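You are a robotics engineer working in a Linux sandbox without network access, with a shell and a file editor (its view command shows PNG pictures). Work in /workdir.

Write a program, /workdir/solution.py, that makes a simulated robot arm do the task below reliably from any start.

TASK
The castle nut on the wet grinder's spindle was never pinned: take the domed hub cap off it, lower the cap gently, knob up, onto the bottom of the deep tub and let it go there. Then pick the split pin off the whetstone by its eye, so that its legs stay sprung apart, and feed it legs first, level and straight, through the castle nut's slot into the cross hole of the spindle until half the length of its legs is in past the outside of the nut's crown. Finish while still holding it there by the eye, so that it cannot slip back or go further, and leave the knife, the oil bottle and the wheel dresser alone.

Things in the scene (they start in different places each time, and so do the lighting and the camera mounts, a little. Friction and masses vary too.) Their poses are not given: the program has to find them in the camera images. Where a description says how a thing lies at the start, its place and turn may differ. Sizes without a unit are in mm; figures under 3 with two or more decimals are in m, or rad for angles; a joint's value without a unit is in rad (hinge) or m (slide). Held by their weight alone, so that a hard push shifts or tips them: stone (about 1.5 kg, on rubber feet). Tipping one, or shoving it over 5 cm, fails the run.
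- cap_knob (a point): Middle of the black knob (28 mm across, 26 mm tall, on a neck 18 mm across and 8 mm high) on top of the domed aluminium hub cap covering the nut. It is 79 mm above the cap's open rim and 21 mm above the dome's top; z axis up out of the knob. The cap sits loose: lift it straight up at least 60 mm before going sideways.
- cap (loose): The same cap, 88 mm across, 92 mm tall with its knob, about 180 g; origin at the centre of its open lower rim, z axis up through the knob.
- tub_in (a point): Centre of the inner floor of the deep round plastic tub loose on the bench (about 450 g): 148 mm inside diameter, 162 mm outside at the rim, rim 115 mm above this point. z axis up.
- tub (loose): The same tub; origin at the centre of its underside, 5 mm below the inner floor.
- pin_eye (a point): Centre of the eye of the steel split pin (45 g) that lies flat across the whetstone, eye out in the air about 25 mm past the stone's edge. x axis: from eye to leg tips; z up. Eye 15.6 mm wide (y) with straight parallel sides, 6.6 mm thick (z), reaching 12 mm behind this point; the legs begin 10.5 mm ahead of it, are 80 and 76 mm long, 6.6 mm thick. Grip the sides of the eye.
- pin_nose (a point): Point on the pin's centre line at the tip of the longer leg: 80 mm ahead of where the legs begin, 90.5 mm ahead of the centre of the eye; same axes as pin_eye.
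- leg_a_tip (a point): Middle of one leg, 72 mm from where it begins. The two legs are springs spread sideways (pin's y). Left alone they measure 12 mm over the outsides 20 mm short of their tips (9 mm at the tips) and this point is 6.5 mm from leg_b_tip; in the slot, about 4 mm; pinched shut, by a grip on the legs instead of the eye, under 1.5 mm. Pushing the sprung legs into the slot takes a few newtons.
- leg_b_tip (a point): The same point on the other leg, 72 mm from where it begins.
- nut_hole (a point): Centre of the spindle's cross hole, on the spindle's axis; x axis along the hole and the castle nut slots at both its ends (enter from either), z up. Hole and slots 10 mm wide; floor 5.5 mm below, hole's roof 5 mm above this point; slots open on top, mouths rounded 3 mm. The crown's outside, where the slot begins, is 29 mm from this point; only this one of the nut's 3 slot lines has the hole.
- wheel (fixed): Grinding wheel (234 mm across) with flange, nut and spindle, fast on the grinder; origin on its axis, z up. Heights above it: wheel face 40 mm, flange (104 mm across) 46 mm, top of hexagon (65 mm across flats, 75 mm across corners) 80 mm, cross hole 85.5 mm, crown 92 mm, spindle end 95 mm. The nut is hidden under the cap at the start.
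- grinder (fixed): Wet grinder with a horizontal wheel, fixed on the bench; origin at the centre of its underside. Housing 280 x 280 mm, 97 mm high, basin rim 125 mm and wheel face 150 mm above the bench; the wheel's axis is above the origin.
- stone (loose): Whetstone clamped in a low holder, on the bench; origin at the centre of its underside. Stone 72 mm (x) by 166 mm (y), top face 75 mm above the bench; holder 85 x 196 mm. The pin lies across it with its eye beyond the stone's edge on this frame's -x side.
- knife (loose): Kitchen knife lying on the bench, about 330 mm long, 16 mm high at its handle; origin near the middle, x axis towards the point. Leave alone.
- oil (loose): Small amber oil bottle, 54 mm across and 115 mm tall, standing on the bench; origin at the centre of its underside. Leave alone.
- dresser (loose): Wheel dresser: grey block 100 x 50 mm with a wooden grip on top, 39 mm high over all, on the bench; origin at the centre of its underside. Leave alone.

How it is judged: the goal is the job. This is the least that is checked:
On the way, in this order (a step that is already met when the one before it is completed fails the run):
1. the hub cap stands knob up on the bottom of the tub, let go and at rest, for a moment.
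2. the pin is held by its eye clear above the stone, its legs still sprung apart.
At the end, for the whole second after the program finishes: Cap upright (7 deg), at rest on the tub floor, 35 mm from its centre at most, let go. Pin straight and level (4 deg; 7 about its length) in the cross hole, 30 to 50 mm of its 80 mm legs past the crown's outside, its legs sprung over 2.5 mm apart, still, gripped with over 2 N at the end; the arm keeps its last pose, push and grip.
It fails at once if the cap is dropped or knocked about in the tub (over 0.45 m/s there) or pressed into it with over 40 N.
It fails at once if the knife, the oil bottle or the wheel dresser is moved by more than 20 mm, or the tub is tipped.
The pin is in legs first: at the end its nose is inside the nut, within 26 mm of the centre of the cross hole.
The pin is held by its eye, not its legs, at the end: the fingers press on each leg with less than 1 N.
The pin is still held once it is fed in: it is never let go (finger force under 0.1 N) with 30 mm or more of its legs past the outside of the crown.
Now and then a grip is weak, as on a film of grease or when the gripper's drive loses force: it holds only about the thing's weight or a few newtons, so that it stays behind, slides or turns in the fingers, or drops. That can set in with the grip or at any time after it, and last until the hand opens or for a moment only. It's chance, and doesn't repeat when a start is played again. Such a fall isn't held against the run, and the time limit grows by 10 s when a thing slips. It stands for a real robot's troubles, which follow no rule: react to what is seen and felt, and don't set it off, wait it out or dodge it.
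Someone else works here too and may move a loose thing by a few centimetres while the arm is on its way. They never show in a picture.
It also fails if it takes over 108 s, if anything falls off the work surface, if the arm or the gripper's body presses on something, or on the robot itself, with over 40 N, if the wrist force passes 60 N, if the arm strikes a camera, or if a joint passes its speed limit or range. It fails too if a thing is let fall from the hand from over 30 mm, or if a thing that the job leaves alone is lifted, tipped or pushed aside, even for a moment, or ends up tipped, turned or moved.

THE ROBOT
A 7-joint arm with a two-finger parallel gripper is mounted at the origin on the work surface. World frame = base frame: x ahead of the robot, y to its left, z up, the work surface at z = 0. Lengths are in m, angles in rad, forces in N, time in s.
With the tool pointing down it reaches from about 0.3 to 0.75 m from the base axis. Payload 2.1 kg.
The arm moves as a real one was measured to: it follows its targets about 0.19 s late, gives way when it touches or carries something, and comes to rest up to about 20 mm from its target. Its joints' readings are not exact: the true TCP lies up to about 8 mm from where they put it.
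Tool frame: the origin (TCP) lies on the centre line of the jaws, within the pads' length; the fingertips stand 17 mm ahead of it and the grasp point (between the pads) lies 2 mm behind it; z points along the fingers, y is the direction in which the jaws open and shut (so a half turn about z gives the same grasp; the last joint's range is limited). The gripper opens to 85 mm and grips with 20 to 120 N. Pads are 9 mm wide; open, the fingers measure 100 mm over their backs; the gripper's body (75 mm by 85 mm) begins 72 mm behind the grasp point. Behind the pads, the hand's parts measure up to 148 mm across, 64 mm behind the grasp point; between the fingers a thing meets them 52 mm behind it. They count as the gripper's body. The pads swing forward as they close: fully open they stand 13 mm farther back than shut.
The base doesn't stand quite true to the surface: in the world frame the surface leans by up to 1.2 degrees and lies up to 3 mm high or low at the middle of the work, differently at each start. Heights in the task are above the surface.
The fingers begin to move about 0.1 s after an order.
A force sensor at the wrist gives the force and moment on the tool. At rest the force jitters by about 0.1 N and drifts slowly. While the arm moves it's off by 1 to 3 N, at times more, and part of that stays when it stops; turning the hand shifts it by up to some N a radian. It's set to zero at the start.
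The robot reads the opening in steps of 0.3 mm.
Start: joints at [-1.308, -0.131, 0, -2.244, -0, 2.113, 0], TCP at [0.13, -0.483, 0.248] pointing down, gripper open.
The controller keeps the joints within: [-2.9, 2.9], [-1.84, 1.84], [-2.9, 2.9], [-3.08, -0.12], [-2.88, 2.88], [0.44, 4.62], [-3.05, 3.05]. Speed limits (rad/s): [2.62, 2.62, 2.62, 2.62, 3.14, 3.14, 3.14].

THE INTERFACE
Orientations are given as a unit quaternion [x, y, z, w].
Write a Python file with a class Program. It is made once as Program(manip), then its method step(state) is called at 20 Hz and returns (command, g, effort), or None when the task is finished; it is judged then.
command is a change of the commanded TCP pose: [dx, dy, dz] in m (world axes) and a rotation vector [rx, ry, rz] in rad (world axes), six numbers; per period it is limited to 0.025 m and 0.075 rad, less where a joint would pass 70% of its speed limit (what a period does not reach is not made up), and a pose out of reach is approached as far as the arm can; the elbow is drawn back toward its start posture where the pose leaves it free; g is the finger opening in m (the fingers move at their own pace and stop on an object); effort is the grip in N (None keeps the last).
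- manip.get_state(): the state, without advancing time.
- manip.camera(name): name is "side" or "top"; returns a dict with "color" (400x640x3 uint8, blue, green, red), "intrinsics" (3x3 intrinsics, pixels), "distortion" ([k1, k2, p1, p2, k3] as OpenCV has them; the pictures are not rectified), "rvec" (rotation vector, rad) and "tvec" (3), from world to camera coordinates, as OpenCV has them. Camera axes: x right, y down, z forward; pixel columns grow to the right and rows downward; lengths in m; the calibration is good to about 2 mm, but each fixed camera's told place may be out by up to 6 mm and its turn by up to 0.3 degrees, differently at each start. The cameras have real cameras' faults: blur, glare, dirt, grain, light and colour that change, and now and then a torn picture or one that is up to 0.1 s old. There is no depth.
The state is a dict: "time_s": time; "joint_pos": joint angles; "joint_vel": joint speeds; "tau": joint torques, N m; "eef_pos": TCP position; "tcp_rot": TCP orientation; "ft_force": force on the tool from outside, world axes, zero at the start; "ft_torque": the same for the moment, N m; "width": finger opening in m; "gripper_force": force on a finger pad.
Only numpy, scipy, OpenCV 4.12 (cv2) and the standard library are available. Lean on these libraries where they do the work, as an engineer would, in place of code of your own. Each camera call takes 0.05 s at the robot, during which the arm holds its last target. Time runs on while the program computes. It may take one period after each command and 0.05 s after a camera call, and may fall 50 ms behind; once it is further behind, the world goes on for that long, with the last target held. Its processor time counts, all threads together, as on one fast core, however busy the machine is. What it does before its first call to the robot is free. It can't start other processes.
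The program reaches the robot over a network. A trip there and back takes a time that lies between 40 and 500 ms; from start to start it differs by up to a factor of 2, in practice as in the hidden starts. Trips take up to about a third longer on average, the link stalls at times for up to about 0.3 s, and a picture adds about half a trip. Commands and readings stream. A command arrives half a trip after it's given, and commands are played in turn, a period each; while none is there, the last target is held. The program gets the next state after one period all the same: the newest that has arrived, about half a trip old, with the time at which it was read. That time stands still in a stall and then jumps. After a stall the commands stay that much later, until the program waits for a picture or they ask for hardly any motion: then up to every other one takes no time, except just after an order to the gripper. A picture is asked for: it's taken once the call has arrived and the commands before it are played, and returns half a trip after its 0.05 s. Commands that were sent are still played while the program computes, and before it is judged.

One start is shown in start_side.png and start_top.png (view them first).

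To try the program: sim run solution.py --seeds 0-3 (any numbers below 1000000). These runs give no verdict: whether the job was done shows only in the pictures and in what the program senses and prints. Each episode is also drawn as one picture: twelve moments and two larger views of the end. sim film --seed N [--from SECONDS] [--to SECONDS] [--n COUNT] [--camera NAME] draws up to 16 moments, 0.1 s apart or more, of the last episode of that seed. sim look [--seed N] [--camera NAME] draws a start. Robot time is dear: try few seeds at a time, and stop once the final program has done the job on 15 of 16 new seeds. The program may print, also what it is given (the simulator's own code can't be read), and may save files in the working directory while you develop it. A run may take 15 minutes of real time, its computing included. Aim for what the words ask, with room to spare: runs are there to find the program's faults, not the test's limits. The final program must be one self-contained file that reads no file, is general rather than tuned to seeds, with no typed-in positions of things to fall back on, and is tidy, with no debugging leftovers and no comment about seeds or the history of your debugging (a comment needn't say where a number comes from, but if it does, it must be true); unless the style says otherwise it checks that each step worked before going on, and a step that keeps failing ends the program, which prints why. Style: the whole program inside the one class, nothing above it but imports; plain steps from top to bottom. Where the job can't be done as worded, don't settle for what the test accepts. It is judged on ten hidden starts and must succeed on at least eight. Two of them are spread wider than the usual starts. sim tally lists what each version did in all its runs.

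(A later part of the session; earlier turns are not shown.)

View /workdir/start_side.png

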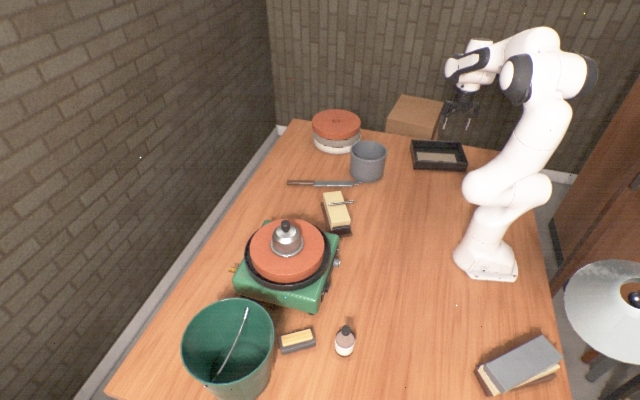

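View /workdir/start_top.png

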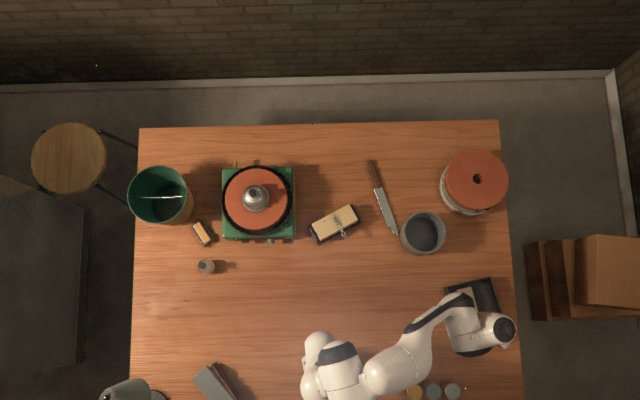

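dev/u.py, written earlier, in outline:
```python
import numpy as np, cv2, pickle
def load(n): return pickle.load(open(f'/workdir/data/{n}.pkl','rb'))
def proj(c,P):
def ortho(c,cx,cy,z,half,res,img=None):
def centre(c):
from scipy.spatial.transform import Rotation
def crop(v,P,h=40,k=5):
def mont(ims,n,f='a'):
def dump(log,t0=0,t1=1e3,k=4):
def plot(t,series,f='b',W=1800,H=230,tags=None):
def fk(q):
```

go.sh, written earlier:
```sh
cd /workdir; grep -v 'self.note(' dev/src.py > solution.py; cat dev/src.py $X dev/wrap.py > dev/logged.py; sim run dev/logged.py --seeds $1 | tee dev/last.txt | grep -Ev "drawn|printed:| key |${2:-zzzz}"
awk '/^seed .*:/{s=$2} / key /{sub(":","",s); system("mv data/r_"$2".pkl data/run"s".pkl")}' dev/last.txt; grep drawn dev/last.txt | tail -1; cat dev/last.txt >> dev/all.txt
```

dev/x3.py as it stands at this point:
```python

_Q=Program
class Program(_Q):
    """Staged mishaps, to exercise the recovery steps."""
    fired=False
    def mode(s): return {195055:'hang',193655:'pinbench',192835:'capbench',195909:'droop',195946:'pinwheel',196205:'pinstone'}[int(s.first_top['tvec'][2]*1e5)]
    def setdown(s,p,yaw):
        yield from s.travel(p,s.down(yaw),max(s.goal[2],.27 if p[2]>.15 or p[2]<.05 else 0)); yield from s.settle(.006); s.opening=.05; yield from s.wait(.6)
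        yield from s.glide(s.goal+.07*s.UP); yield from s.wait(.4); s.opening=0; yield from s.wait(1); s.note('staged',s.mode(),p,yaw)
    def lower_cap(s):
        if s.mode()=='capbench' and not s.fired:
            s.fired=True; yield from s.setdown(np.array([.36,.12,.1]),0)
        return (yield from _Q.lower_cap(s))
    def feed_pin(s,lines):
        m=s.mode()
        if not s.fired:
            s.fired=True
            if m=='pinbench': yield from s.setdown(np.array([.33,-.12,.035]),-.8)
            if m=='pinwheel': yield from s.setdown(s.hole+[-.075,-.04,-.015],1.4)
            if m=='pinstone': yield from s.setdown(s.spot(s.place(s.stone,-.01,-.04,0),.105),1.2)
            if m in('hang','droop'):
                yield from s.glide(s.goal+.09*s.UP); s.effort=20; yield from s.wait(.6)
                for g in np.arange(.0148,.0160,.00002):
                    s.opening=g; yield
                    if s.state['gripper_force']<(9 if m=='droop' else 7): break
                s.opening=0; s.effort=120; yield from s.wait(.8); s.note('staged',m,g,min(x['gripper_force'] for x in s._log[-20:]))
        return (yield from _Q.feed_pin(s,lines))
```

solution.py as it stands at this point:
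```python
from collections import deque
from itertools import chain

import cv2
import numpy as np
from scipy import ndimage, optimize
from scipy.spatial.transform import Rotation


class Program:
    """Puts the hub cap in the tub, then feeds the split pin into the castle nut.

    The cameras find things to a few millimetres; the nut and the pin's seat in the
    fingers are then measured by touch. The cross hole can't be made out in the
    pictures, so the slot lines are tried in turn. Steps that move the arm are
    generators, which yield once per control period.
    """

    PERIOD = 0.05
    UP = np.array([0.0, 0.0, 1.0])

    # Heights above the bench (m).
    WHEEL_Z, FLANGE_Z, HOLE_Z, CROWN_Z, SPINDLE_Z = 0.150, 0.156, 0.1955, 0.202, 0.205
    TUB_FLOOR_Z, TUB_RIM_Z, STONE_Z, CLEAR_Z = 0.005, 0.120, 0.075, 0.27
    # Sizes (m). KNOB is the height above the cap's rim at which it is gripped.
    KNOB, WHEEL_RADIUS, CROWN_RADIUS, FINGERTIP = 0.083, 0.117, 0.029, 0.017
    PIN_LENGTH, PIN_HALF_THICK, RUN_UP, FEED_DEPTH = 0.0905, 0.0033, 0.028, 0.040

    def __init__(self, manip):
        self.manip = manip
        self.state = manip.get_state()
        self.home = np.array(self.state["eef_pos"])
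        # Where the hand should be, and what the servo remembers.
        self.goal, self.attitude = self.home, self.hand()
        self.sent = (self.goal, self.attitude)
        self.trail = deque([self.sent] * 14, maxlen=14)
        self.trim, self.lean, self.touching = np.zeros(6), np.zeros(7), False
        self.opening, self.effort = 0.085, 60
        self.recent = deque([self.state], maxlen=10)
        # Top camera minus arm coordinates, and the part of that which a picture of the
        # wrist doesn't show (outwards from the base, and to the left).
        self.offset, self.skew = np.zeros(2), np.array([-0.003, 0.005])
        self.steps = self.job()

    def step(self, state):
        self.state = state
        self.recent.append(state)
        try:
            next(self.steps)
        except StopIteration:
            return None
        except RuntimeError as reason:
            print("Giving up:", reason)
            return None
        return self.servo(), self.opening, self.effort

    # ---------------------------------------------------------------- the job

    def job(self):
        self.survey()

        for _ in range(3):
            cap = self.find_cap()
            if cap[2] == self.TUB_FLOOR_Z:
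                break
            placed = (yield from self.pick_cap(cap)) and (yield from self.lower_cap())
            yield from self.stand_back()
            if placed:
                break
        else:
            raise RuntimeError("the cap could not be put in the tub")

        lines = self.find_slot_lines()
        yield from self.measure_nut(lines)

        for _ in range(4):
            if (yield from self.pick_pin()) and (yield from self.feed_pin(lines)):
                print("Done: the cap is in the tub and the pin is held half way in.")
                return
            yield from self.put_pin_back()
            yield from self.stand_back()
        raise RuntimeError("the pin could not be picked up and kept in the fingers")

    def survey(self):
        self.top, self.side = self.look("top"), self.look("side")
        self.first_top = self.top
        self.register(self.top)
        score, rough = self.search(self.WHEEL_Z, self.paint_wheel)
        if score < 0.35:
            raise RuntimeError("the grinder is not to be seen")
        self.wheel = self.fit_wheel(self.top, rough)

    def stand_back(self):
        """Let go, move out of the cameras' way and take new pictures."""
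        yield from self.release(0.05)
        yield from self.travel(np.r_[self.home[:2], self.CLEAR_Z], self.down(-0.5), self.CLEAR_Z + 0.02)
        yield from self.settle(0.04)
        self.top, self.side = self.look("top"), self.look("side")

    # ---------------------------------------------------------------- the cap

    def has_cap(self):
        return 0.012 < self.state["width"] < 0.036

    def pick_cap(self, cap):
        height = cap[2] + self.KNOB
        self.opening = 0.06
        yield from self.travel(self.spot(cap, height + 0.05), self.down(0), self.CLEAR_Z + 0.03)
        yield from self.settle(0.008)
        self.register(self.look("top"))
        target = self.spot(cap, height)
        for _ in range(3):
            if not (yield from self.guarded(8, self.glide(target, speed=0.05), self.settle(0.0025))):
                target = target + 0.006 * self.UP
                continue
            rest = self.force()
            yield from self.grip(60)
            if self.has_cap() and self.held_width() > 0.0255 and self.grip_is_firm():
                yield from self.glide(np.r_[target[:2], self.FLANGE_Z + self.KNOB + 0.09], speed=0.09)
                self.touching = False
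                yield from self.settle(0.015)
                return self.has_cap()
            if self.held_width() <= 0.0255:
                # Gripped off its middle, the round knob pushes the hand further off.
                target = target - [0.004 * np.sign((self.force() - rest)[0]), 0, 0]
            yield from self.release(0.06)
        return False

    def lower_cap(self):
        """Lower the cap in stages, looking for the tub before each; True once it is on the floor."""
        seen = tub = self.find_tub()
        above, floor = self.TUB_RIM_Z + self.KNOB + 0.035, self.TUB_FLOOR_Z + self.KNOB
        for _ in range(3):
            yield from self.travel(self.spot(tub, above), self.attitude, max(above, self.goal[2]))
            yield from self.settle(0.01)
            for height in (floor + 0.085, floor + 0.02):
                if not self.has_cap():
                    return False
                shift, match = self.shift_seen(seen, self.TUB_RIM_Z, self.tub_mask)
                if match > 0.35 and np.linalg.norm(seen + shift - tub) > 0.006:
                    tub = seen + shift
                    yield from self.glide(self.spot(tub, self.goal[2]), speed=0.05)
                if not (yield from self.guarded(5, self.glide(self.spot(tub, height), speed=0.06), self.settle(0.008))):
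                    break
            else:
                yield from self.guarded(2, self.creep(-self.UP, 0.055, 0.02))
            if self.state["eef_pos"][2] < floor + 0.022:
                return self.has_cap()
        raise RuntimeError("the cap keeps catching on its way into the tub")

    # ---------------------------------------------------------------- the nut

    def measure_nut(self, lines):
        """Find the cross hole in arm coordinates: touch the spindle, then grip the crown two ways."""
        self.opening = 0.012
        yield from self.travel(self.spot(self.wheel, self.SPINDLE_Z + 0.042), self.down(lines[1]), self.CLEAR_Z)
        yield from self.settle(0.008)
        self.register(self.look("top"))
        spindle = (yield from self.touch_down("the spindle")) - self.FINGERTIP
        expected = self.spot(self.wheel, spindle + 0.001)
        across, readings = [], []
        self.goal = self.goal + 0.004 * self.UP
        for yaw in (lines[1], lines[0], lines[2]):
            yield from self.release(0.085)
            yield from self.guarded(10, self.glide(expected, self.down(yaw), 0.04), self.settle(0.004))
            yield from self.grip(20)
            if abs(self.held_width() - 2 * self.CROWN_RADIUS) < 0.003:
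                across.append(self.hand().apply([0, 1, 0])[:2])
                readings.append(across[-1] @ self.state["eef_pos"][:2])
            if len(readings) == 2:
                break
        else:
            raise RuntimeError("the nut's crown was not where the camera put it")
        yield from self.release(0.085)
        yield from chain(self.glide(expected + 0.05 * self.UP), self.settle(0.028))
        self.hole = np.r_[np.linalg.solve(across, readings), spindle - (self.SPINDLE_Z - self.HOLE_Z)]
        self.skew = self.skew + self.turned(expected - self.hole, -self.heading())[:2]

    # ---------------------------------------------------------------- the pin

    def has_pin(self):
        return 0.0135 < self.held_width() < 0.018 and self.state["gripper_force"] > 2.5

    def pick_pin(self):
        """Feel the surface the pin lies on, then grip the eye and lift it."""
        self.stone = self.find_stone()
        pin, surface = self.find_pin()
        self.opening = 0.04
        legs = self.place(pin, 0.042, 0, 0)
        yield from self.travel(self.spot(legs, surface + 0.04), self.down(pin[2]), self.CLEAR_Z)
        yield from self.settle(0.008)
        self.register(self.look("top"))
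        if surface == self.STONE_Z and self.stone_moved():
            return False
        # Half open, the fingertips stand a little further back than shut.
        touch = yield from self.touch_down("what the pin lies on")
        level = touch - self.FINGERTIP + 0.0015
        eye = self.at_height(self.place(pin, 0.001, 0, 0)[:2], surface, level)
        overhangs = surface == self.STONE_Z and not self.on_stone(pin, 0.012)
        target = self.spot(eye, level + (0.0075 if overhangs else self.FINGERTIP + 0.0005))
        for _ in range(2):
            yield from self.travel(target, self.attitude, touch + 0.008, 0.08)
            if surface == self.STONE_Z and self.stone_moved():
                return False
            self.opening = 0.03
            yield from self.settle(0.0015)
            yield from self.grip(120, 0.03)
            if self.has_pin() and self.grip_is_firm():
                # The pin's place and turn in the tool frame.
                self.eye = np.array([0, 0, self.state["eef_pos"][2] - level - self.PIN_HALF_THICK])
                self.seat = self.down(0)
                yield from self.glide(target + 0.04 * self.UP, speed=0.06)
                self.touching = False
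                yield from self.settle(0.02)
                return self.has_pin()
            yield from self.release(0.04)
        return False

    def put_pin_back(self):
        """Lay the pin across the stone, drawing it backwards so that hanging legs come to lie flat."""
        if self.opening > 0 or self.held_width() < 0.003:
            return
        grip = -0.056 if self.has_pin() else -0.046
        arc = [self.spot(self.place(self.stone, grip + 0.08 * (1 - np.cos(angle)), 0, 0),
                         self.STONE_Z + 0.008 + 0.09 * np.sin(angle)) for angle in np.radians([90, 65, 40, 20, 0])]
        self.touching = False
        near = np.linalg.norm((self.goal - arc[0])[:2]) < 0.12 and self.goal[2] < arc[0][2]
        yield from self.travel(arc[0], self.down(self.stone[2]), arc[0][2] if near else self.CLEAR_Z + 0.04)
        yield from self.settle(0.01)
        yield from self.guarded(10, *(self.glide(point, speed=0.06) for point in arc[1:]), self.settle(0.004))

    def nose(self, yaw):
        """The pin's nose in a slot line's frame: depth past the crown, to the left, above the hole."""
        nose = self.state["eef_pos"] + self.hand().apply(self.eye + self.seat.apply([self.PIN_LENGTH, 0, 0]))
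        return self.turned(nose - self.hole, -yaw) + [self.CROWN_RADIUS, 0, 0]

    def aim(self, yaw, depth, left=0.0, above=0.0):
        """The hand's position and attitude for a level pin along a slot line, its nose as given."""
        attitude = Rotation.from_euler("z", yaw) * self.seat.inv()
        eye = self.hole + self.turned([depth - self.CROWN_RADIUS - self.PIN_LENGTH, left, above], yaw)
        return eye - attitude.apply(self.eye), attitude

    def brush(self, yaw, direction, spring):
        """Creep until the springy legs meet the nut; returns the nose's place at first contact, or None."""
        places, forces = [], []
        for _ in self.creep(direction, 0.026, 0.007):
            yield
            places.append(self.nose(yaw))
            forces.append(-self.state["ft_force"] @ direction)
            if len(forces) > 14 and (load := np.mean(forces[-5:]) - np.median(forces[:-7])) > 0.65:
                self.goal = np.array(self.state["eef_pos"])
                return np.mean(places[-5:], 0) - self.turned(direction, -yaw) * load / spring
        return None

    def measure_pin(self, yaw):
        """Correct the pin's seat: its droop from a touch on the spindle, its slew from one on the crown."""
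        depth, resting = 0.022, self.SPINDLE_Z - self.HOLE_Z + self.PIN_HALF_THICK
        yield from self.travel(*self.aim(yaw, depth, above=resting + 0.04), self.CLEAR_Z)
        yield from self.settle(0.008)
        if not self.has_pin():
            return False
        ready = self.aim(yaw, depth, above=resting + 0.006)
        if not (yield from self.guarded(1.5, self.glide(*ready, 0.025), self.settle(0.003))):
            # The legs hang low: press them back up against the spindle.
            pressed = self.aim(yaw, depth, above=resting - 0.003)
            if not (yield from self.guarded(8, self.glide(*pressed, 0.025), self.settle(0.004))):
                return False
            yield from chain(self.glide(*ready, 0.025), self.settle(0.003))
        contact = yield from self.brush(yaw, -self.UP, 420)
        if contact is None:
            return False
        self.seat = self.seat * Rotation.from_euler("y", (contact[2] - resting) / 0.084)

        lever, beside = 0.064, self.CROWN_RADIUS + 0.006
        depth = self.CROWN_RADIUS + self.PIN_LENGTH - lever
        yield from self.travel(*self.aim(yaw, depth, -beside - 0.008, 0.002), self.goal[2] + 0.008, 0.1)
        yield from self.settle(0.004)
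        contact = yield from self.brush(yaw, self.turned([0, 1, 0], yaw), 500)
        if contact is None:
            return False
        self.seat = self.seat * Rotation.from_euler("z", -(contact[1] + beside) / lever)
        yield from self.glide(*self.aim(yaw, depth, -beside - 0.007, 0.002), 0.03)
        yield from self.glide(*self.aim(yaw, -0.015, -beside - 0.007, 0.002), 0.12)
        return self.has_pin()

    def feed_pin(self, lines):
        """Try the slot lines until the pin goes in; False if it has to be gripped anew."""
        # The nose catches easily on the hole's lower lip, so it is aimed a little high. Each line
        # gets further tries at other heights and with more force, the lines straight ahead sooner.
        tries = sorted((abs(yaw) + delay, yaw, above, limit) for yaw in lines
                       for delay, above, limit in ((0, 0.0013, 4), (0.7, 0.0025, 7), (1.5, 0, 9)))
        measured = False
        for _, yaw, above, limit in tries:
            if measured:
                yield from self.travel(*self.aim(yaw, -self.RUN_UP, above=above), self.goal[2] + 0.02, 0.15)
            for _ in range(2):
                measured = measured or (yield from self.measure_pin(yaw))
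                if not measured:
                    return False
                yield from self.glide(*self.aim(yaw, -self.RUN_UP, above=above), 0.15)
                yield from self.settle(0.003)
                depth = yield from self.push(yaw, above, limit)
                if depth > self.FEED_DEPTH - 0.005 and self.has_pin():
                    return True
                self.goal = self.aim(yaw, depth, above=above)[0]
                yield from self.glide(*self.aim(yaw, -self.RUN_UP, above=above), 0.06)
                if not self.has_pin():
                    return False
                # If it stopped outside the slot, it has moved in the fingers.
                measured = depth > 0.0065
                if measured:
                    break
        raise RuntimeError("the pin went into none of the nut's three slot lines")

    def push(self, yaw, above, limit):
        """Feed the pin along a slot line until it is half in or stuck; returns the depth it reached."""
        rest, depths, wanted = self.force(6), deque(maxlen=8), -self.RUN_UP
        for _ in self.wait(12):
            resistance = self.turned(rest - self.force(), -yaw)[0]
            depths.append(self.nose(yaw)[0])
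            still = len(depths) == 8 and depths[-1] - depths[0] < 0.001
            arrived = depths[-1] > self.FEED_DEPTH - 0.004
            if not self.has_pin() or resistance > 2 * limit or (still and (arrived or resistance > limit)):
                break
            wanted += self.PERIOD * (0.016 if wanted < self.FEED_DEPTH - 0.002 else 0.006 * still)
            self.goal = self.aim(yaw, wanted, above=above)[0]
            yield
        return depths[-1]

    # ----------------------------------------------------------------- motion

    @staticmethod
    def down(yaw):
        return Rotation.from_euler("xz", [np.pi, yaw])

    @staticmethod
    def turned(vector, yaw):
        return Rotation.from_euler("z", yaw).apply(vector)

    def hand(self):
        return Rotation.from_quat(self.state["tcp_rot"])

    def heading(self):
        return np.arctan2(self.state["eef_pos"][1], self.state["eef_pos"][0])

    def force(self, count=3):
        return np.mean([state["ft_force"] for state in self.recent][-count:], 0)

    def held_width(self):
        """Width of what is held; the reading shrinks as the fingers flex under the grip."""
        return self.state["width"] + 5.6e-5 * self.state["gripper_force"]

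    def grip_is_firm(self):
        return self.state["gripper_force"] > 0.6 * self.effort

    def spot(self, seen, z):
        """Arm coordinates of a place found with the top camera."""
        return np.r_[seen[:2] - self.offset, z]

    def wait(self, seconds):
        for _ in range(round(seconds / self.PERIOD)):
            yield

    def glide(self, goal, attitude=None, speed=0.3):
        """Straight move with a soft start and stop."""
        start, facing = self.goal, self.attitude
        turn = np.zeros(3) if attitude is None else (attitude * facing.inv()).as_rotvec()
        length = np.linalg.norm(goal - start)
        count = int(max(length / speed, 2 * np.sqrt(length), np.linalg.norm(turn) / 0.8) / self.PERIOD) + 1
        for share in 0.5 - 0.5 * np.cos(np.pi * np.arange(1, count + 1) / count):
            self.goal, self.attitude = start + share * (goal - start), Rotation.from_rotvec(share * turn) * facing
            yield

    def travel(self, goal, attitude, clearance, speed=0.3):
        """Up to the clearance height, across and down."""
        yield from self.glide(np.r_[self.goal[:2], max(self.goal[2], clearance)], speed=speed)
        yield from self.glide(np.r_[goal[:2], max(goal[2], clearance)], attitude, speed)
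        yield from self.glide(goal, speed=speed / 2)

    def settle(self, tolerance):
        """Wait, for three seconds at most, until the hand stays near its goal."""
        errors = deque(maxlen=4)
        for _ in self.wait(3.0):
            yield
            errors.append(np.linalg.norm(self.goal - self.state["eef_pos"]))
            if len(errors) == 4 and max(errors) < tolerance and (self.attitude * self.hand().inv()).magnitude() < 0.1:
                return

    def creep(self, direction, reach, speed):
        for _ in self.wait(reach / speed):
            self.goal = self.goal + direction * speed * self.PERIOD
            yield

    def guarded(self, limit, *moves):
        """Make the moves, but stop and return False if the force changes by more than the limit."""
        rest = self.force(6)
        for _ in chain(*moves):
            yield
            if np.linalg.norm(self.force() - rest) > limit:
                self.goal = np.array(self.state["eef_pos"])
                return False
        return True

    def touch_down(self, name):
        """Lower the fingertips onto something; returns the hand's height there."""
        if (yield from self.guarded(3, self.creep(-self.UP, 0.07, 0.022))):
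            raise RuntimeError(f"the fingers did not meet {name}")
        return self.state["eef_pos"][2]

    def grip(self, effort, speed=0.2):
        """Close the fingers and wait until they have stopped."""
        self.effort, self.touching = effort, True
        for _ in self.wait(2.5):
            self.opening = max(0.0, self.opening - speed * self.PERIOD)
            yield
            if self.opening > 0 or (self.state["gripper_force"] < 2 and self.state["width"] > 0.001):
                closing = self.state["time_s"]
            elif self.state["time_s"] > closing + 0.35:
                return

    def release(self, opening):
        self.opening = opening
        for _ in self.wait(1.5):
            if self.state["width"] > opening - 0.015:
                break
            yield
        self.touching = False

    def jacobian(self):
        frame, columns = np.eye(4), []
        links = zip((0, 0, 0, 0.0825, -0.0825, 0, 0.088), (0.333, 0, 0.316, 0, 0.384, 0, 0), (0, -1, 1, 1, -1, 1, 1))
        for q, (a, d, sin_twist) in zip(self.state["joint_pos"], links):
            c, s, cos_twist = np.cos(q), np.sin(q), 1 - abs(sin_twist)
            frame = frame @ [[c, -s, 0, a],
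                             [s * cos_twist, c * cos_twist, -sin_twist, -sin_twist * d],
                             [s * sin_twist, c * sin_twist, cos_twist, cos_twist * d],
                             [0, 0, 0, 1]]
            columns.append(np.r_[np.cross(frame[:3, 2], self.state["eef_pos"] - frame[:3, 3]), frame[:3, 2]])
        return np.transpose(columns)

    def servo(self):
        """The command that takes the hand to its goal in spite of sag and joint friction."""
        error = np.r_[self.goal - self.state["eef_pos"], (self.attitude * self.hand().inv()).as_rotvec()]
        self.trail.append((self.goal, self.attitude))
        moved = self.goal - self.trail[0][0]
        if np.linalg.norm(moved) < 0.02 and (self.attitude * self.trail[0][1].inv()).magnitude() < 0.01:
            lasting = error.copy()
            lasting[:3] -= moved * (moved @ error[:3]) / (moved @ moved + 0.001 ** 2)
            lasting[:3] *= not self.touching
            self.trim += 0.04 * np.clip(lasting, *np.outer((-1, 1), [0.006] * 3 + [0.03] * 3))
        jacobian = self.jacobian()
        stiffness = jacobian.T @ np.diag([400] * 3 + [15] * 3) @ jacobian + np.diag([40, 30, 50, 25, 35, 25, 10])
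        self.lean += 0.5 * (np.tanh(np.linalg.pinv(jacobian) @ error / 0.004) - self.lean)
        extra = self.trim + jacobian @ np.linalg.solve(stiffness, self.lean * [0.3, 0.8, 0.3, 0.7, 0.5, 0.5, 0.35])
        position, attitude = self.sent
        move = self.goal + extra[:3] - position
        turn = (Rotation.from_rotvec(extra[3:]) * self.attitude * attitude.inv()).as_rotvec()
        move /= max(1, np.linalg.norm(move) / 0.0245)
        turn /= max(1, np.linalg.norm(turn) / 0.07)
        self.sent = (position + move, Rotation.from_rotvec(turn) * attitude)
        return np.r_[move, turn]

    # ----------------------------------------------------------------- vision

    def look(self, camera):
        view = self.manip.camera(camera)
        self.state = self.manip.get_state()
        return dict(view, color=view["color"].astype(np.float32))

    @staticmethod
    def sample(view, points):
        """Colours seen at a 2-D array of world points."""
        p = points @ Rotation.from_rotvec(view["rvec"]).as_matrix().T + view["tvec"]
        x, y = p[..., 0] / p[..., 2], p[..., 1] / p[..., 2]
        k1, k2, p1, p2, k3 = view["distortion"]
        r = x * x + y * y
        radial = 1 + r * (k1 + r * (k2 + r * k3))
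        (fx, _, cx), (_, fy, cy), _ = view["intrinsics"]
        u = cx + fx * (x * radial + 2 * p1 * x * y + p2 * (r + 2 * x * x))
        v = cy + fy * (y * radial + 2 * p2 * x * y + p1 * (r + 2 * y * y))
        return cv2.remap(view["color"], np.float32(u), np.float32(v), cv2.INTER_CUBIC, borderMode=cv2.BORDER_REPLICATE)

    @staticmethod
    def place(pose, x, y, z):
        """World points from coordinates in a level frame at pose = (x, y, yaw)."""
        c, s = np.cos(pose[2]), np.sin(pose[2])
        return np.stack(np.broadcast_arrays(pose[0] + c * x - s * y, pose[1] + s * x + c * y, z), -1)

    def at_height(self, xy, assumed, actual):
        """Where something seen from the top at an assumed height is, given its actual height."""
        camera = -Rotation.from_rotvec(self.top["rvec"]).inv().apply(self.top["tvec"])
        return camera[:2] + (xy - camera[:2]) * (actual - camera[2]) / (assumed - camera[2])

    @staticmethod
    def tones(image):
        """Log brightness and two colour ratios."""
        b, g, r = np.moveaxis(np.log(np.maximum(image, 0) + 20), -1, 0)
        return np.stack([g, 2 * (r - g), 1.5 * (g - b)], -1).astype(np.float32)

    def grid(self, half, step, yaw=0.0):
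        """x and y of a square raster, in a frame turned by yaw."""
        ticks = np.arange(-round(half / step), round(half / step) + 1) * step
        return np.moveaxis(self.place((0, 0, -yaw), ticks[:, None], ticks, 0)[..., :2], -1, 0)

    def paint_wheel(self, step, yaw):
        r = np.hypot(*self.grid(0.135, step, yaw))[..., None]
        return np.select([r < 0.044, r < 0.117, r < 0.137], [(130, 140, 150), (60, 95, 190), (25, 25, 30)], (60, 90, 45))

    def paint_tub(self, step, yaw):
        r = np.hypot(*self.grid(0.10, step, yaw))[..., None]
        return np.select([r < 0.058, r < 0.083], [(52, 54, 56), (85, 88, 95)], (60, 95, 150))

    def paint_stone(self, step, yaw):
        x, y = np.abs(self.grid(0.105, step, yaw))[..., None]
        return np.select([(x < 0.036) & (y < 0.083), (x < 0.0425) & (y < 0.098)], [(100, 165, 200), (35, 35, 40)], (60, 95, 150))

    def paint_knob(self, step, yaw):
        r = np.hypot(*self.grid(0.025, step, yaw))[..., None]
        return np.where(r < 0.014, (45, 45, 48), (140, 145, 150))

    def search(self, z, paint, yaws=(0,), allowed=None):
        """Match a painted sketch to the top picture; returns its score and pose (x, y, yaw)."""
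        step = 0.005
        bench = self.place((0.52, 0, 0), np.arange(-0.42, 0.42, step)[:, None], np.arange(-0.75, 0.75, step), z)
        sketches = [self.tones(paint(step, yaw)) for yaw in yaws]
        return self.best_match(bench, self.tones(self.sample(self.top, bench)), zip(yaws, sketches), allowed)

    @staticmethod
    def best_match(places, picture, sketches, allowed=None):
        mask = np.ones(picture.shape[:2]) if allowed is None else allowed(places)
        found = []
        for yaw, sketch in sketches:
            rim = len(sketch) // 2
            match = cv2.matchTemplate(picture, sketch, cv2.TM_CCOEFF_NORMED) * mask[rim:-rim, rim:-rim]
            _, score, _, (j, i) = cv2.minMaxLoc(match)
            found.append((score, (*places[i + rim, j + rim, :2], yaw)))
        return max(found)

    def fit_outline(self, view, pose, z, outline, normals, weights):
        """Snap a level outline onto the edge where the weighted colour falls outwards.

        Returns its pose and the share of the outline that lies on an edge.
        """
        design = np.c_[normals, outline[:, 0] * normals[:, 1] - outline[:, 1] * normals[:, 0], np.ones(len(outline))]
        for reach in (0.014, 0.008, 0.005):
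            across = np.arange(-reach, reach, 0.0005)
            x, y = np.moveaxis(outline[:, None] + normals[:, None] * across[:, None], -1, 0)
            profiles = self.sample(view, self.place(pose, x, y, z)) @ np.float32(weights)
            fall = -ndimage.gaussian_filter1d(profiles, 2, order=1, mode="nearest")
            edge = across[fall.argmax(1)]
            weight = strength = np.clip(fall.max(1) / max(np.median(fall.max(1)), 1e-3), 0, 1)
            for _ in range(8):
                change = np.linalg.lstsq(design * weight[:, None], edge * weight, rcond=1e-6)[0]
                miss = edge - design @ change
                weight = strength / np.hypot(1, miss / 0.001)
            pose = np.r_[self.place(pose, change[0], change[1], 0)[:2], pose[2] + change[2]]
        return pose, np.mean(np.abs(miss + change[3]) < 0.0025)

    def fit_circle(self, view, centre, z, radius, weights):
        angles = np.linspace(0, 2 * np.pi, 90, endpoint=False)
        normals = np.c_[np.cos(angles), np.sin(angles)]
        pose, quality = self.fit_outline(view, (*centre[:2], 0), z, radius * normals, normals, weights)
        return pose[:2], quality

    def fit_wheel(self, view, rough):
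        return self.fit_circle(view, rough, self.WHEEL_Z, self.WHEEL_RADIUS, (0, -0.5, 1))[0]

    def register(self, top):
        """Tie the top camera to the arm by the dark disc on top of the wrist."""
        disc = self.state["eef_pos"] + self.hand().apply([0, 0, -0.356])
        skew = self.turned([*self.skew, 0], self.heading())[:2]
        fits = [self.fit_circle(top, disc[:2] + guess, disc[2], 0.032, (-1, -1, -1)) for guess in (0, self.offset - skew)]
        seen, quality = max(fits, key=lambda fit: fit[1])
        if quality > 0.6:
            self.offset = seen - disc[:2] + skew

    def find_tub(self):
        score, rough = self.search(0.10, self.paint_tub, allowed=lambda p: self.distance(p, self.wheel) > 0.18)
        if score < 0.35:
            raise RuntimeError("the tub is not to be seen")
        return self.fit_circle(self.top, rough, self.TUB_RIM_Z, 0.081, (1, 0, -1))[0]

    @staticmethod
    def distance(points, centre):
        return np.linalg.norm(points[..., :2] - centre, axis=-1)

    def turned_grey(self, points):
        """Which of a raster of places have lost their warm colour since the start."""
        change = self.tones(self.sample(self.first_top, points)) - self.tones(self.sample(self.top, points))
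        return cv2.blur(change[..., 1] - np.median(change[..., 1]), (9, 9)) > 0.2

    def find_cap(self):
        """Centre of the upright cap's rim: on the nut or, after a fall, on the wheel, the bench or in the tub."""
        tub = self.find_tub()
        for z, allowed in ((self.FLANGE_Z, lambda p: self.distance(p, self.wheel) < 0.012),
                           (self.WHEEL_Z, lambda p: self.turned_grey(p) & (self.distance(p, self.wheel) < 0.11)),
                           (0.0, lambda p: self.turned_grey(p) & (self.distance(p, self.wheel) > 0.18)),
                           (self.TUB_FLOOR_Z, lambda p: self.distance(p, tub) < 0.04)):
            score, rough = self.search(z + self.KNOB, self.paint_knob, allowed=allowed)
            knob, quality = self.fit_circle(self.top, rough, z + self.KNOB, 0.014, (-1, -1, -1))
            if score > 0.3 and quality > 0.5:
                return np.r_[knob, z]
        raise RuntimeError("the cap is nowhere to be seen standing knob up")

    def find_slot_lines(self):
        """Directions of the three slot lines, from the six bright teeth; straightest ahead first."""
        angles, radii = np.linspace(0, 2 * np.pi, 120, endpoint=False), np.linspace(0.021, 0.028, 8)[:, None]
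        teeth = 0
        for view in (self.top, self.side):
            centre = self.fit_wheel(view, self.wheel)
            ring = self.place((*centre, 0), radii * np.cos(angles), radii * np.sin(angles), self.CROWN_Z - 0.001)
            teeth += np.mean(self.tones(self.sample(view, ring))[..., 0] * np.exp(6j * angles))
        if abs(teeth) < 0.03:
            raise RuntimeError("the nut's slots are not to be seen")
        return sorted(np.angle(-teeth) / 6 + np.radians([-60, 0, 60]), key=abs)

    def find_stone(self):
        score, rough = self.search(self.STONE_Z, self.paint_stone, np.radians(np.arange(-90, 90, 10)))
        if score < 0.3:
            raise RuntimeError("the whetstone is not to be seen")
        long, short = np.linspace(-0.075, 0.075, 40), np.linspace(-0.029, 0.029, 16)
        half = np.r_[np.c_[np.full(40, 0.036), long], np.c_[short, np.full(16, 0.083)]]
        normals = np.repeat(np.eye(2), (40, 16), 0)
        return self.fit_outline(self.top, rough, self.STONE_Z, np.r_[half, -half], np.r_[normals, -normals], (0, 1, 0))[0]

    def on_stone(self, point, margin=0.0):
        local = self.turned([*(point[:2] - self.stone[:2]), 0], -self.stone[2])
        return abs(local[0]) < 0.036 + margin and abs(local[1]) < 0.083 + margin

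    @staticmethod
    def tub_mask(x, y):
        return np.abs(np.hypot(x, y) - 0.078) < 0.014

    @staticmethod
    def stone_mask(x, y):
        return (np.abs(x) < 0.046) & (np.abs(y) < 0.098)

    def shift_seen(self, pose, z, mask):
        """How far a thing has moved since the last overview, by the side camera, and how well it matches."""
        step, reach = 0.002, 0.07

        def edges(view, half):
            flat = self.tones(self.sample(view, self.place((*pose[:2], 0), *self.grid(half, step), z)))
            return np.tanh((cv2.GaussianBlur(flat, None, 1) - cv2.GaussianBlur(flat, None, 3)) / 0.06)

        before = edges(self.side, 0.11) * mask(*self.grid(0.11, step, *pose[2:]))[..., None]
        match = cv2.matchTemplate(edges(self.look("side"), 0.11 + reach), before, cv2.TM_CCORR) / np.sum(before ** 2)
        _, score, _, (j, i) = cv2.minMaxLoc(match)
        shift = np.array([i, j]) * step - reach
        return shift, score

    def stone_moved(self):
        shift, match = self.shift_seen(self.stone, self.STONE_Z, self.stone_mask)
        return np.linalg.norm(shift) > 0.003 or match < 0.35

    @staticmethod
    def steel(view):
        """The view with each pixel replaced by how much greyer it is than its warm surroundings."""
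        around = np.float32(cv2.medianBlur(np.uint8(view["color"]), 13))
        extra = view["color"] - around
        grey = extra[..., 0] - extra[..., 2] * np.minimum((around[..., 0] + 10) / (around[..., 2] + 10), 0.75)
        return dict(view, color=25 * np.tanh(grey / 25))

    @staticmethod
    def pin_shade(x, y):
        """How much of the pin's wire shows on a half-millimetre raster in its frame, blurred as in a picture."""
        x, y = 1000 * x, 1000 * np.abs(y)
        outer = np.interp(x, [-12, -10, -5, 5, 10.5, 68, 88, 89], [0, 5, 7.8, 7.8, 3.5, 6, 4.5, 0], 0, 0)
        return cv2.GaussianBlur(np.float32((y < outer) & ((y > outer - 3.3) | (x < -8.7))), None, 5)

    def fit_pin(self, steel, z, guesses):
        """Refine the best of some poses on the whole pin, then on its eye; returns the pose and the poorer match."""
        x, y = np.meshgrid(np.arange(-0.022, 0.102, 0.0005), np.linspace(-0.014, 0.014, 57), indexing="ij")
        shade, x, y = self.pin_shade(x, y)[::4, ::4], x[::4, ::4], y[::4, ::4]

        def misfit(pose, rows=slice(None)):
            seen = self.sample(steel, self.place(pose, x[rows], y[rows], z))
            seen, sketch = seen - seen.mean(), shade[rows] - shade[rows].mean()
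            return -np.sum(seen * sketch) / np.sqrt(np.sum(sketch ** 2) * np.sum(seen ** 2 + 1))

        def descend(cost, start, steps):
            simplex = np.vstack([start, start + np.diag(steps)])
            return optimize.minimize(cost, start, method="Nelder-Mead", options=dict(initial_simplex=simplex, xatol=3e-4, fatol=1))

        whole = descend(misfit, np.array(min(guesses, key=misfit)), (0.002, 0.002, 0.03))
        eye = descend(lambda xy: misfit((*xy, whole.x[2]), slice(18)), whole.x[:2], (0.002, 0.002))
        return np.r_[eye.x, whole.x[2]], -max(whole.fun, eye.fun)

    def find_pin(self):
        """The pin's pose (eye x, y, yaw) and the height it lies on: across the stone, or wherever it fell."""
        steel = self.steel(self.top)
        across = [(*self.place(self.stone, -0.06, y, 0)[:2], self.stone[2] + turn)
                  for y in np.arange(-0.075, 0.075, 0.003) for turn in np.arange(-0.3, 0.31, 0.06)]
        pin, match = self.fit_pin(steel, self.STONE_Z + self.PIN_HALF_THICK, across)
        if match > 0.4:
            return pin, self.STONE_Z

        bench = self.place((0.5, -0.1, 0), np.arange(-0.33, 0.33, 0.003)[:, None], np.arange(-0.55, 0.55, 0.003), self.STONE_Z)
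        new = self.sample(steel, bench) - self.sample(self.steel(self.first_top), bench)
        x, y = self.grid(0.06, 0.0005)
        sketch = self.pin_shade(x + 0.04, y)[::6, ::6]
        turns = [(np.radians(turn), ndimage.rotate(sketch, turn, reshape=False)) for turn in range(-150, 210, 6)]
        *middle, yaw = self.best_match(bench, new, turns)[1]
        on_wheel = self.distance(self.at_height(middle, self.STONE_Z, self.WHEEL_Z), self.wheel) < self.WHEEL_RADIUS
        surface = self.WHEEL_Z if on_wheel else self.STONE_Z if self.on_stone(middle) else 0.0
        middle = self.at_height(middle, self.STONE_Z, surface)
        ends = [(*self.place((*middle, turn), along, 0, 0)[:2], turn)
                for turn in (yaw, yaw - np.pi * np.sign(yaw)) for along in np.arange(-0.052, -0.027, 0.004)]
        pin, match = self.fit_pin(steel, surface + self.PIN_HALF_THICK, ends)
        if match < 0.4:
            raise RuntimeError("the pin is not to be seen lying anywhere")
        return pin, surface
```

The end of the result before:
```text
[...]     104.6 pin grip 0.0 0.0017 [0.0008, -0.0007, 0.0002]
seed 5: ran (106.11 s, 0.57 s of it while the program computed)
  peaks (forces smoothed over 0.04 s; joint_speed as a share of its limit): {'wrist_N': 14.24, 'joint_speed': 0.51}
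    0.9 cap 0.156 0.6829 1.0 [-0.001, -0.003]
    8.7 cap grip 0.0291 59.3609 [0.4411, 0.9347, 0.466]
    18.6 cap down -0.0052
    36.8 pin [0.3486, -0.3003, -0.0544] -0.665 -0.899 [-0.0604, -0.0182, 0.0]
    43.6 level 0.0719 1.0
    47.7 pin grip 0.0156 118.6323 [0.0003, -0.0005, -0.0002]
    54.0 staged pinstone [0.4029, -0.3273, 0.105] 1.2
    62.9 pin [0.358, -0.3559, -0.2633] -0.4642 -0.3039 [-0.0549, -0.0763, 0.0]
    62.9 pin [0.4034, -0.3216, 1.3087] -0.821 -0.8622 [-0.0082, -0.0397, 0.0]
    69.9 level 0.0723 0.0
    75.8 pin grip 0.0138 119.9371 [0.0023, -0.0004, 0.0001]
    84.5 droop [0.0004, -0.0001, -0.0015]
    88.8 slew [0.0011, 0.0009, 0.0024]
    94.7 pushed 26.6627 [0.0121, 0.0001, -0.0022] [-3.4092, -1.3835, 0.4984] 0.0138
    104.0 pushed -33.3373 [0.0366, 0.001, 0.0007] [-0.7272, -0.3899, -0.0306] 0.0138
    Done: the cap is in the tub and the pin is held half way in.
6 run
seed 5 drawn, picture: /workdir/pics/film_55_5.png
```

```bash
cd /workdir; python3 - <<'E'
s=open('dev/src.py').read()
def rep(a,b):
    global s
    assert s.count(a)==1,a
    s=s.replace(a,b)
def span(a,b,t):
    global s
    i=s.index(a); j=s.index(b,i); s=s[:i]+t+s[j:]
span('        ready = self.aim(yaw, depth, above=resting + 0.006)','        contact = yield from self.brush(yaw, -self.UP','''        while not (yield from self.guarded(1.5, self.glide(*self.aim(yaw, depth, above=resting + 0.004), 0.025), self.settle(0.003))):
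            # The legs hang low: level them roughly by tilting the hand, and come down again.
            droop = (self.nose(yaw)[2] + 0.004 - resting) / 0.084
            self.note("drooped", self.nose(yaw))
            self.seat = self.seat * Rotation.from_euler("y", droop)
            if (self.seat * self.down(0)).magnitude() > 0.45 or not self.has_pin():
                return False
            yield from self.travel(*self.aim(yaw, depth, above=resting + 0.015), self.goal[2] + 0.01, 0.06)
            yield from self.settle(0.004)
''')
rep('above=resting + 0.004), 0.025), self.settle(0.003))):','above=resting + 0.007), 0.025), self.settle(0.003))):')
rep('''        return 0.0135 < self.held_width() < 0.018 and self.state["gripper_force"] > 2.5''','''        """Whether the fingers still press on the eye where they took it."""
        return abs(self.held_width() - self.eye_width) < 0.0012 and self.state["gripper_force"] > 2.5''')
rep('''            if self.has_pin() and self.grip_is_firm():
''','''            self.eye_width = self.held_width()
            if not 0.013 < self.eye_width < 0.018:
                break
            if self.grip_is_firm():
''')
rep('''            yield from self.release(0.04)
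        return False
''','''            yield from self.release(0.04)
        yield from self.release(0.04)
        return False
''')
rep('self.FINGERTIP + 0.0005))','self.FINGERTIP - 0.0005))')
rep('''            if self.has_cap() and self.held_width() > 0.0255 and''','''            if self.held_width() < 0.005:
                return False
            if self.has_cap() and self.held_width() > 0.0255 and''')
span('        tub = self.find_tub()\n        for z, allowed','    def find_slot_lines','''        tub, found = self.find_tub(), []
        for z, allowed in ((self.FLANGE_Z, lambda p: self.distance(p, self.wheel) < 0.008),
                           (self.WHEEL_Z, lambda p: self.turned_grey(p) & (self.distance(p, self.wheel) < 0.11)),
                           (0.0, lambda p: self.turned_grey(p) & (self.distance(p, self.wheel) > 0.18) & (self.distance(p, tub) > 0.1)),
                           (self.TUB_FLOOR_Z, lambda p: self.distance(p, tub) < 0.04)):
            score, rough = self.search(z + self.KNOB, self.paint_knob, allowed=allowed)
            knob, quality = self.fit_circle(self.top, rough, z + self.KNOB, 0.014, (-1, -1, -1))
            self.note("cap", z, score, quality, knob - self.wheel)
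            if score > 0.25 and quality > 0.4:
                found.append((score + quality, (*knob, z)))
        if not found:
            raise RuntimeError("the cap is nowhere to be seen standing knob up")
        return np.array(max(found)[1])

''')
rep("returns the pose and the poorer match.","returns the pose and how well it matches.")
rep("-max(whole.fun, eye.fun)","-(whole.fun + eye.fun) / 2")
rep('''        pin, match = self.fit_pin(steel, self.STONE_Z + self.PIN_HALF_THICK, across)
        if match > 0.4:
            return pin, self.STONE_Z
''','''        pin, match = self.fit_pin(steel, self.STONE_Z + self.PIN_HALF_THICK, across)
        if match > 0.68:
            return pin, self.STONE_Z
        fallen, surface, fallen_match = self.find_fallen_pin(steel)
        if max(match, fallen_match) < 0.45:
            raise RuntimeError("the pin is not to be seen lying anywhere")
        return (fallen, surface) if fallen_match > match else (pin, self.STONE_Z)

    def find_fallen_pin(self, steel):
        """Look for a pin that wasn't there at the start; returns its pose, the height it lies on and the match."""''')
rep('''        *middle, yaw = self.best_match(bench, new, turns)[1]
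''','''        novelty, (*middle, yaw) = self.best_match(bench, new, turns)
        self.note("novelty", novelty, middle)
''')
s=s[:s.index('''        if match < 0.4:
            raise RuntimeError("the pin is not''')]+'''        return pin, surface, min(match, novelty + 0.2)
'''
open('dev/src.py','w').write(s)
E
cat > dev/v17.py <<'E'
from u import *
from src import Program
import sys
P=Program.__new__(Program); P.note=lambda *a:print('   ',a[0],*[np.round(x,2) for x in a[1:]],end='')
for s in range(16):
    log,pics,notes=load(f'run{s}'); f=lambda v:dict(v,color=np.float32(v['color']))
    P.first_top=f(pics[0][1]); T=[p for p in pics[1:] if p[0]=='top' and p[2]['eef_pos'][0]<.2]
    for p in T[:2]:
        P.top=f(p[1]); P.wheel=p[3]['wheel']; print('\n',s,end=''); n=P.note
        if p is T[0]:
            P.note=lambda *a:a[0]=='cap' and a[2]>0 and print(' ',np.round(a[1:4],2),end='')
            try: print(' ->',P.find_cap()[2],end='')
            except RuntimeError as e: print('none',end='')
            P.note=n
        P.stone=P.find_stone(); P.note=lambda *a:a[0]=='novelty' and print('  nov %.2f'%a[1],end=' '); print(P.find_fallen_pin(P.steel(P.top)),end='')
    I=[i for i,l in enumerate(log) if 'push' in l['tag']]
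    if I and s>5 or s in(0,3,5):
        i0=max(i for i in I if i-1 not in I); yaw=[n for n in notes if n[1]=='pushed'][-1]; T=Rotation.from_euler('z',-yaw[2],degrees=True).apply(np.mean([l['ft_torque'] for l in log[-6:]],0)-np.mean([l['ft_torque'] for l in log[i0+15:i0+35]],0))
        print('   END Fy %.2f Tz %.3f y %.1f'%(T[0]/.285,T[2],yaw[3][1]*1e3),end='')
E
python3 dev/v17.py
```

```text

 0  [0.16 0.36 0.71]  [0.   0.03 0.58]  [0.   0.66 1.  ] -> 0.005  nov 0.41 (array([ 0.46, -0.49,  1.84]), 0.0, np.float64(0.5761038959026337))   END Fy -0.09 Tz -0.003 y 0.8
 1  [0.16 0.43 0.39]  [0.   0.14 0.79]  [0.   0.53 0.82] -> 0.005  nov 0.44 (array([0.49, 0.2 , 3.14]), 0.15, np.float64(0.4680294543504715))
 1  nov 0.92 (array([ 0.32, -0.11, -0.94]), 0.0, np.float64(0.9239174127578735))
 2  [0.16 0.51 0.58]  [0.   0.69 1.  ]  [0.   0.13 0.68] -> 0.0  nov 0.44 (array([ 0.2 , -0.44, -1.01]), 0.0, np.float64(0.567486435174942))
 2  nov 0.44 (array([ 0.67,  0.21, -1.49]), 0.15, np.float64(0.525493323802948))
 3  [0.16 0.47 0.5 ]  [0.   0.2  0.59]  [0.   0.53 1.  ] -> 0.005  nov 0.56 (array([ 0.39, -0.09, -0.34]), 0.0, np.float64(0.4735301584005356))   END Fy -0.48 Tz -0.022 y 0.8
 4  [0.16 0.43 0.64]  [0.   0.07 0.86]  [0.   0.53 0.92] -> 0.005  nov 0.48 (array([ 0.56, -0.42, -0.52]), 0.0, np.float64(0.5109026581048965))
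 4  nov 0.62 (array([0.56, 0.18, 1.57]), 0.15, 0.8181175708770752)
 5  [0.16 0.39 0.48]  [0.   0.28 0.67]  [0.   0.53 0.9 ] -> 0.005  nov 0.49 (array([ 0.23, -0.51,  2.09]), 0.0, np.float64(0.6289907395839691))
 5  nov 0.54 (array([ 0.4 , -0.32,  1.31]), 0.075, 0.7370979309082031)   END Fy -0.50 Tz -0.023 y 1.0
 6  [0.16 0.56 0.27]  [0.   0.29 0.64]  [0.   0.67 0.91] -> 0.005  nov 0.45 (array([0.56, 0.26, 2.15]), 0.15, np.float64(0.5192166864871979))   END Fy -0.61 Tz -0.034 y 1.6
 7  [0.16 0.49 0.19]  [0.   0.34 0.76]  [0.   0.6  0.86] -> 0.005  nov 0.62 (array([ 0.4 , -0.05,  3.38]), 0.0, np.float64(0.5565765500068665))   END Fy 0.18 Tz 0.014 y 0.1
 8  [0.16 0.59 0.24]  [0.   0.01 0.6 ]  [0.   0.74 0.84] -> 0.005  nov 0.59 (array([ 0.47, -0.33, -0.88]), 0.0, np.float64(0.5362561494112015))   END Fy -1.03 Tz -0.051 y 1.4
 9  [0.16 0.49 0.3 ]  [0.   0.32 0.7 ]  [0.   0.5  0.77] -> 0.005  nov 0.56 (array([ 0.46, -0.18,  1.19]), 0.0, np.float64(0.4873950630426407))   END Fy 0.27 Tz 0.014 y 0.8
 10  [0.16 0.44 0.66]  [0.   0.25 0.47]  [0.   0.58 0.92] -> 0.005  nov 0.41 (array([ 0.59,  0.26, -1.62]), 0.15, np.float64(0.47793926298618317))   END Fy -0.46 Tz -0.023 y 0.6
 11  [0.16 0.52 0.21]  [0.   0.46 0.9 ] -> 0.005  nov 0.59 (array([ 0.3 , -0.  ,  1.57]), 0.0, np.float64(0.4381469488143921))   END Fy -0.55 Tz -0.028 y 0.6
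 12  [0.16 0.4  0.23]  [0.   0.23 0.6 ]  [0.   0.66 0.87] -> 0.005  nov 0.49 (array([ 0.2 , -0.46, -1.08]), 0.0, np.float64(0.5270041525363922))   END Fy 0.50 Tz 0.033 y -0.2
 13  [0.16 0.53 0.56]  [0.   0.14 0.73]  [0.   0.55 0.76] -> 0.005  nov 0.54 (array([ 0.55, -0.27, -0.62]), 0.0, np.float64(0.6024110317230225))   END Fy -0.78 Tz -0.038 y 1.4
 14  [0.16 0.42 0.42]  [0.   0.48 0.96] -> 0.005  nov 0.49 (array([ 0.56,  0.22, -1.83]), 0.15, np.float64(0.49226702749729156))   END Fy -1.05 Tz -0.059 y 1.9
 15  [0.16 0.32 0.19]  [0.15 0.07 0.73]  [0.   0.51 0.77] -> 0.005  nov 0.61 (array([ 0.37, -0.41, -1.15]), 0.0, np.float64(0.5485645234584808))   END Fy -0.76 Tz -0.029 y 1.5
```

```bash
cd /workdir; python3 - <<'E'
s=open('dev/src.py').read()
def rep(a,b):
    global s
    assert s.count(a)==1,a
    s=s.replace(a,b)
rep('''        if max(match, fallen_match) < 0.45:
            raise RuntimeError("the pin is not to be seen lying anywhere")
        return (fallen, surface) if fallen_match > match else (pin, self.STONE_Z)
''','''        if fallen_match > 0.66:
            return fallen, surface
        if match < 0.5:
            raise RuntimeError("the pin is not to be seen lying anywhere")
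        return pin, self.STONE_Z
''')
rep('''        for _ in range(3):
            cap = self.find_cap()
            if cap[2] == self.TUB_FLOOR_Z:
                break
            placed''','''        cap = self.cap_on_nut()
        for _ in range(3):
            placed''')
rep('''            if placed:
                break
''','''            if placed:
                break
            cap = self.find_lost_cap()
            if cap[2] == self.TUB_FLOOR_Z:
                break
''')
rep('''    def find_cap(self):
        """Centre of the upright cap's rim: on the nut or, after a fall, on the wheel, the bench or in the tub."""''','''    def cap_on_nut(self):
        """Centre of the cap's rim: under its knob or, if that is hard to see, on the wheel's axis."""
        knob, quality = self.fit_circle(self.top, self.wheel, self.FLANGE_Z + self.KNOB, 0.014, (-1, -1, -1))
        return np.r_[knob if quality > 0.6 and self.distance(knob, self.wheel) < 0.007 else self.wheel, self.FLANGE_Z]

    def find_lost_cap(self):
        """Centre of the rim of a cap that slipped and stands on the nut, the wheel, the bench or in the tub."""''')
open('dev/src.py','w').write(s)
E
sed -i "s/(9 if m=='droop' else 7)/(3.5 if m=='droop' else 7)/" dev/x3.py
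X=dev/x3.py bash dev/go.sh 0-4 'offset|shift| tub 0|slot|crown|nut|peaks.*}$'
```

```text
seed 0: ran (78.99 s, 0.23 s of it while the program computed)
    9.5 cap grip 0.0291 60.1885 [0.1687, 0.3256, 0.2629]
    20.5 cap down -0.0046
    40.1 pin [0.5325, -0.1932, -0.3341] -0.6735 -0.9047 [-0.0626, -0.0309, 0.0]
    46.0 level 0.0791 1.0
    50.2 pin grip 0.0156 6.4682 [0.0007, 0.0002, -0.0004]
    54.5 pin grip 0.0153 118.6987 [0.0012, -0.0004, 0.0015]
    59.1 staged hang 0.0153 4.2139
    65.3 droop [-0.0006, 0.0, -0.0002]
    69.5 slew [0.0016, -0.0001, 0.0026]
    76.8 pushed 6.5797 [0.039, 0.0008, 0.0008] [-0.5079, -1.3658, -0.0694] 0.0153
    Done: the cap is in the tub and the pin is held half way in.
seed 1: ran (88.78 s, 0.59 s of it while the program computed)
    7.1 cap grip 0.0291 60.2841 [0.3104, 0.0818, -1.2915]
    16.0 cap down -0.0015
    33.0 pin [0.3509, -0.4252, -0.3468] -0.7024 -0.9166 [-0.0596, -0.02, 0.0]
    39.2 level 0.082 1.0
    45.3 pin grip 0.0158 118.4437 [0.001, -0.001, -0.0002]
    53.2 staged pinbench [0.33, -0.12, 0.035] -0.8
    61.1 pin [0.336, -0.4763, -0.8455] -0.5364 -0.5681 [-0.0445, -0.0735, 0.0]
    61.1 novelty 0.9337 [0.344, -0.131]
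    61.1 pin [0.3234, -0.1051, -0.9281] -0.9351 -0.9166 [-0.2352, 0.2491, 0.0]
    66.5 level 0.0055 0.0
    69.9 pin grip 0.0141 115.0808 [-0.0061, -0.0039, 0.0015]
    77.5 droop [0.0005, 0.0001, -0.0013]
    79.9 slew [-0.0008, -0.0098, -0.0006]
    86.9 pushed 0.2365 [0.0363, 0.0014, 0.0005] [-0.2164, -0.5304, -0.0115] 0.0141
    Done: the cap is in the tub and the pin is held half way in.
seed 2: ran (103.53 s, 0.33 s of it while the program computed)
  peaks (forces smoothed over 0.04 s; joint_speed as a share of its limit): {'wrist_N': 10.22, 'joint_speed': 0.54}; upsets: ['tub was moved 19 mm at 39.0 s']
    9.1 cap grip 0.0289 60.9726 [0.2056, -0.1968, 0.2183]
    16.4 staged capbench [0.36, 0.12, 0.1] 0.0
    23.5 cap 0.156 0.5134 0.6111 [-0.0089, -0.0057]
    23.5 cap 0.15 0.0 0.5889 [-0.5172, -0.898]
    23.5 cap 0.0 0.6859 1.0 [-0.2993, -0.0519]
    23.5 cap 0.005 0.0787 0.4111 [-0.237, -0.2922]
    31.5 cap grip 0.0287 61.1154 [0.2636, -0.1213, -0.9569]
    43.5 cap down 0.0009
    63.0 pin [0.455, -0.3222, -0.0473] -0.7852 -0.8741 [-0.0615, -0.001, 0.0]
    69.8 level 0.0733 1.0
    74.0 pin grip 0.0156 118.6139 [0.0007, -0.0003, 0.0005]
    82.7 droop [-0.0008, -0.0007, -0.0015]
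    86.3 slew [0.0022, -0.0007, 0.0027]
    92.8 pushed 24.9112 [0.0116, 0.0002, -0.002] [-3.7986, -0.5442, 0.1327] 0.0156
    101.4 pushed -35.0888 [0.0403, 0.0008, 0.0012] [-0.562, -0.2506, 0.4493] 0.0156
    Done: the cap is in the tub and the pin is held half way in.
seed 3: stopped at 108.01 s: out of time (108.01 s, 0.41 s of it while the program computed)
  peaks (forces smoothed over 0.04 s; joint_speed as a share of its limit): {'wrist_N': 19.41, 'joint_speed': 0.39}; upsets: ['tub was moved 25 mm at 11.4 s']
    7.9 cap grip 0.0287 62.1709 [-0.2358, 0.4837, 0.0095]
    18.2 cap down -0.005
    35.7 pin [0.3709, -0.4387, 0.0973] -0.7907 -0.8798 [-0.061, -0.0162, 0.0]
    42.5 level 0.0715 1.0
    46.3 pin grip 0.0156 118.6605 [0.0006, -0.0001, -0.0]
    51.3 staged droop 0.0155 1.5893
    56.1 drooped [0.0213, -0.0011, 0.0245]
    60.2 drooped [0.0175, 0.0005, 0.0241]
    64.0 drooped [0.0149, 0.0002, 0.0182]
    77.3 pin [0.3672, -0.4165, -0.0604] -0.6127 -0.7953 [-0.0441, 0.0038, 0.0]
    85.5 level 0.0716 0.0
    90.5 pin grip 0.0136 119.8625 [-0.0006, -0.0001, 0.0008]
    100.0 droop [-0.0005, 0.0014, -0.0021]
    104.1 slew [0.0008, -0.0004, 0.0025]
seed 4: stopped at 108.01 s: out of time (108.01 s, 1.26 s of it while the program computed)
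    9.9 cap grip 0.0289 60.4553 [0.6477, -0.4468, 0.4073]
    20.5 cap down 0.004
    40.0 pin [0.4575, -0.1217, -0.5266] -0.5563 -0.8943 [-0.0581, 0.0371, 0.0]
    45.8 level 0.0824 1.0
    50.3 pin grip 0.0155 103.8413 [0.0003, 0.0005, 0.001]
    59.2 staged pinwheel [0.5653, 0.1824, 0.1857] 1.4
    68.3 pin [0.4198, -0.2219, -0.8998] -0.5149 -0.5317 [-0.0296, -0.0739, 0.0]
    68.3 novelty 0.6229 [0.572, 0.229]
    68.3 pin [0.56, 0.1823, 1.5731] -0.8562 -0.9301 [-0.1048, 0.3547, 0.0]
    75.8 level 0.1613 0.0
    81.3 pin grip 0.0 0.0 [0.0002, -0.0006, 0.0016]
    86.9 pin [0.4197, -0.2217, -0.8929] -0.4713 -0.5211 [-0.0301, -0.0741, 0.0]
    86.9 novelty 0.6763 [0.569, 0.232]
    86.9 pin [0.5433, 0.1858, 1.2509] -0.882 -0.9144 [-0.1206, 0.3511, 0.0]
    93.1 level 0.1613 0.0
    98.3 pin grip 0.0112 96.5303 [-0.0005, -0.0007, 0.0004]
    104.0 pin [0.4194, -0.222, -0.8807] -0.5076 -0.5633 [-0.0299, -0.0741, 0.0]
    104.0 novelty 0.6635 [0.569, 0.232]
    104.0 pin [0.5441, 0.1867, 1.256] -0.887 -0.9282 [-0.1201, 0.3522, 0.0]
5 run
seed 4 drawn, picture: /workdir/pics/film_60_4.png
```

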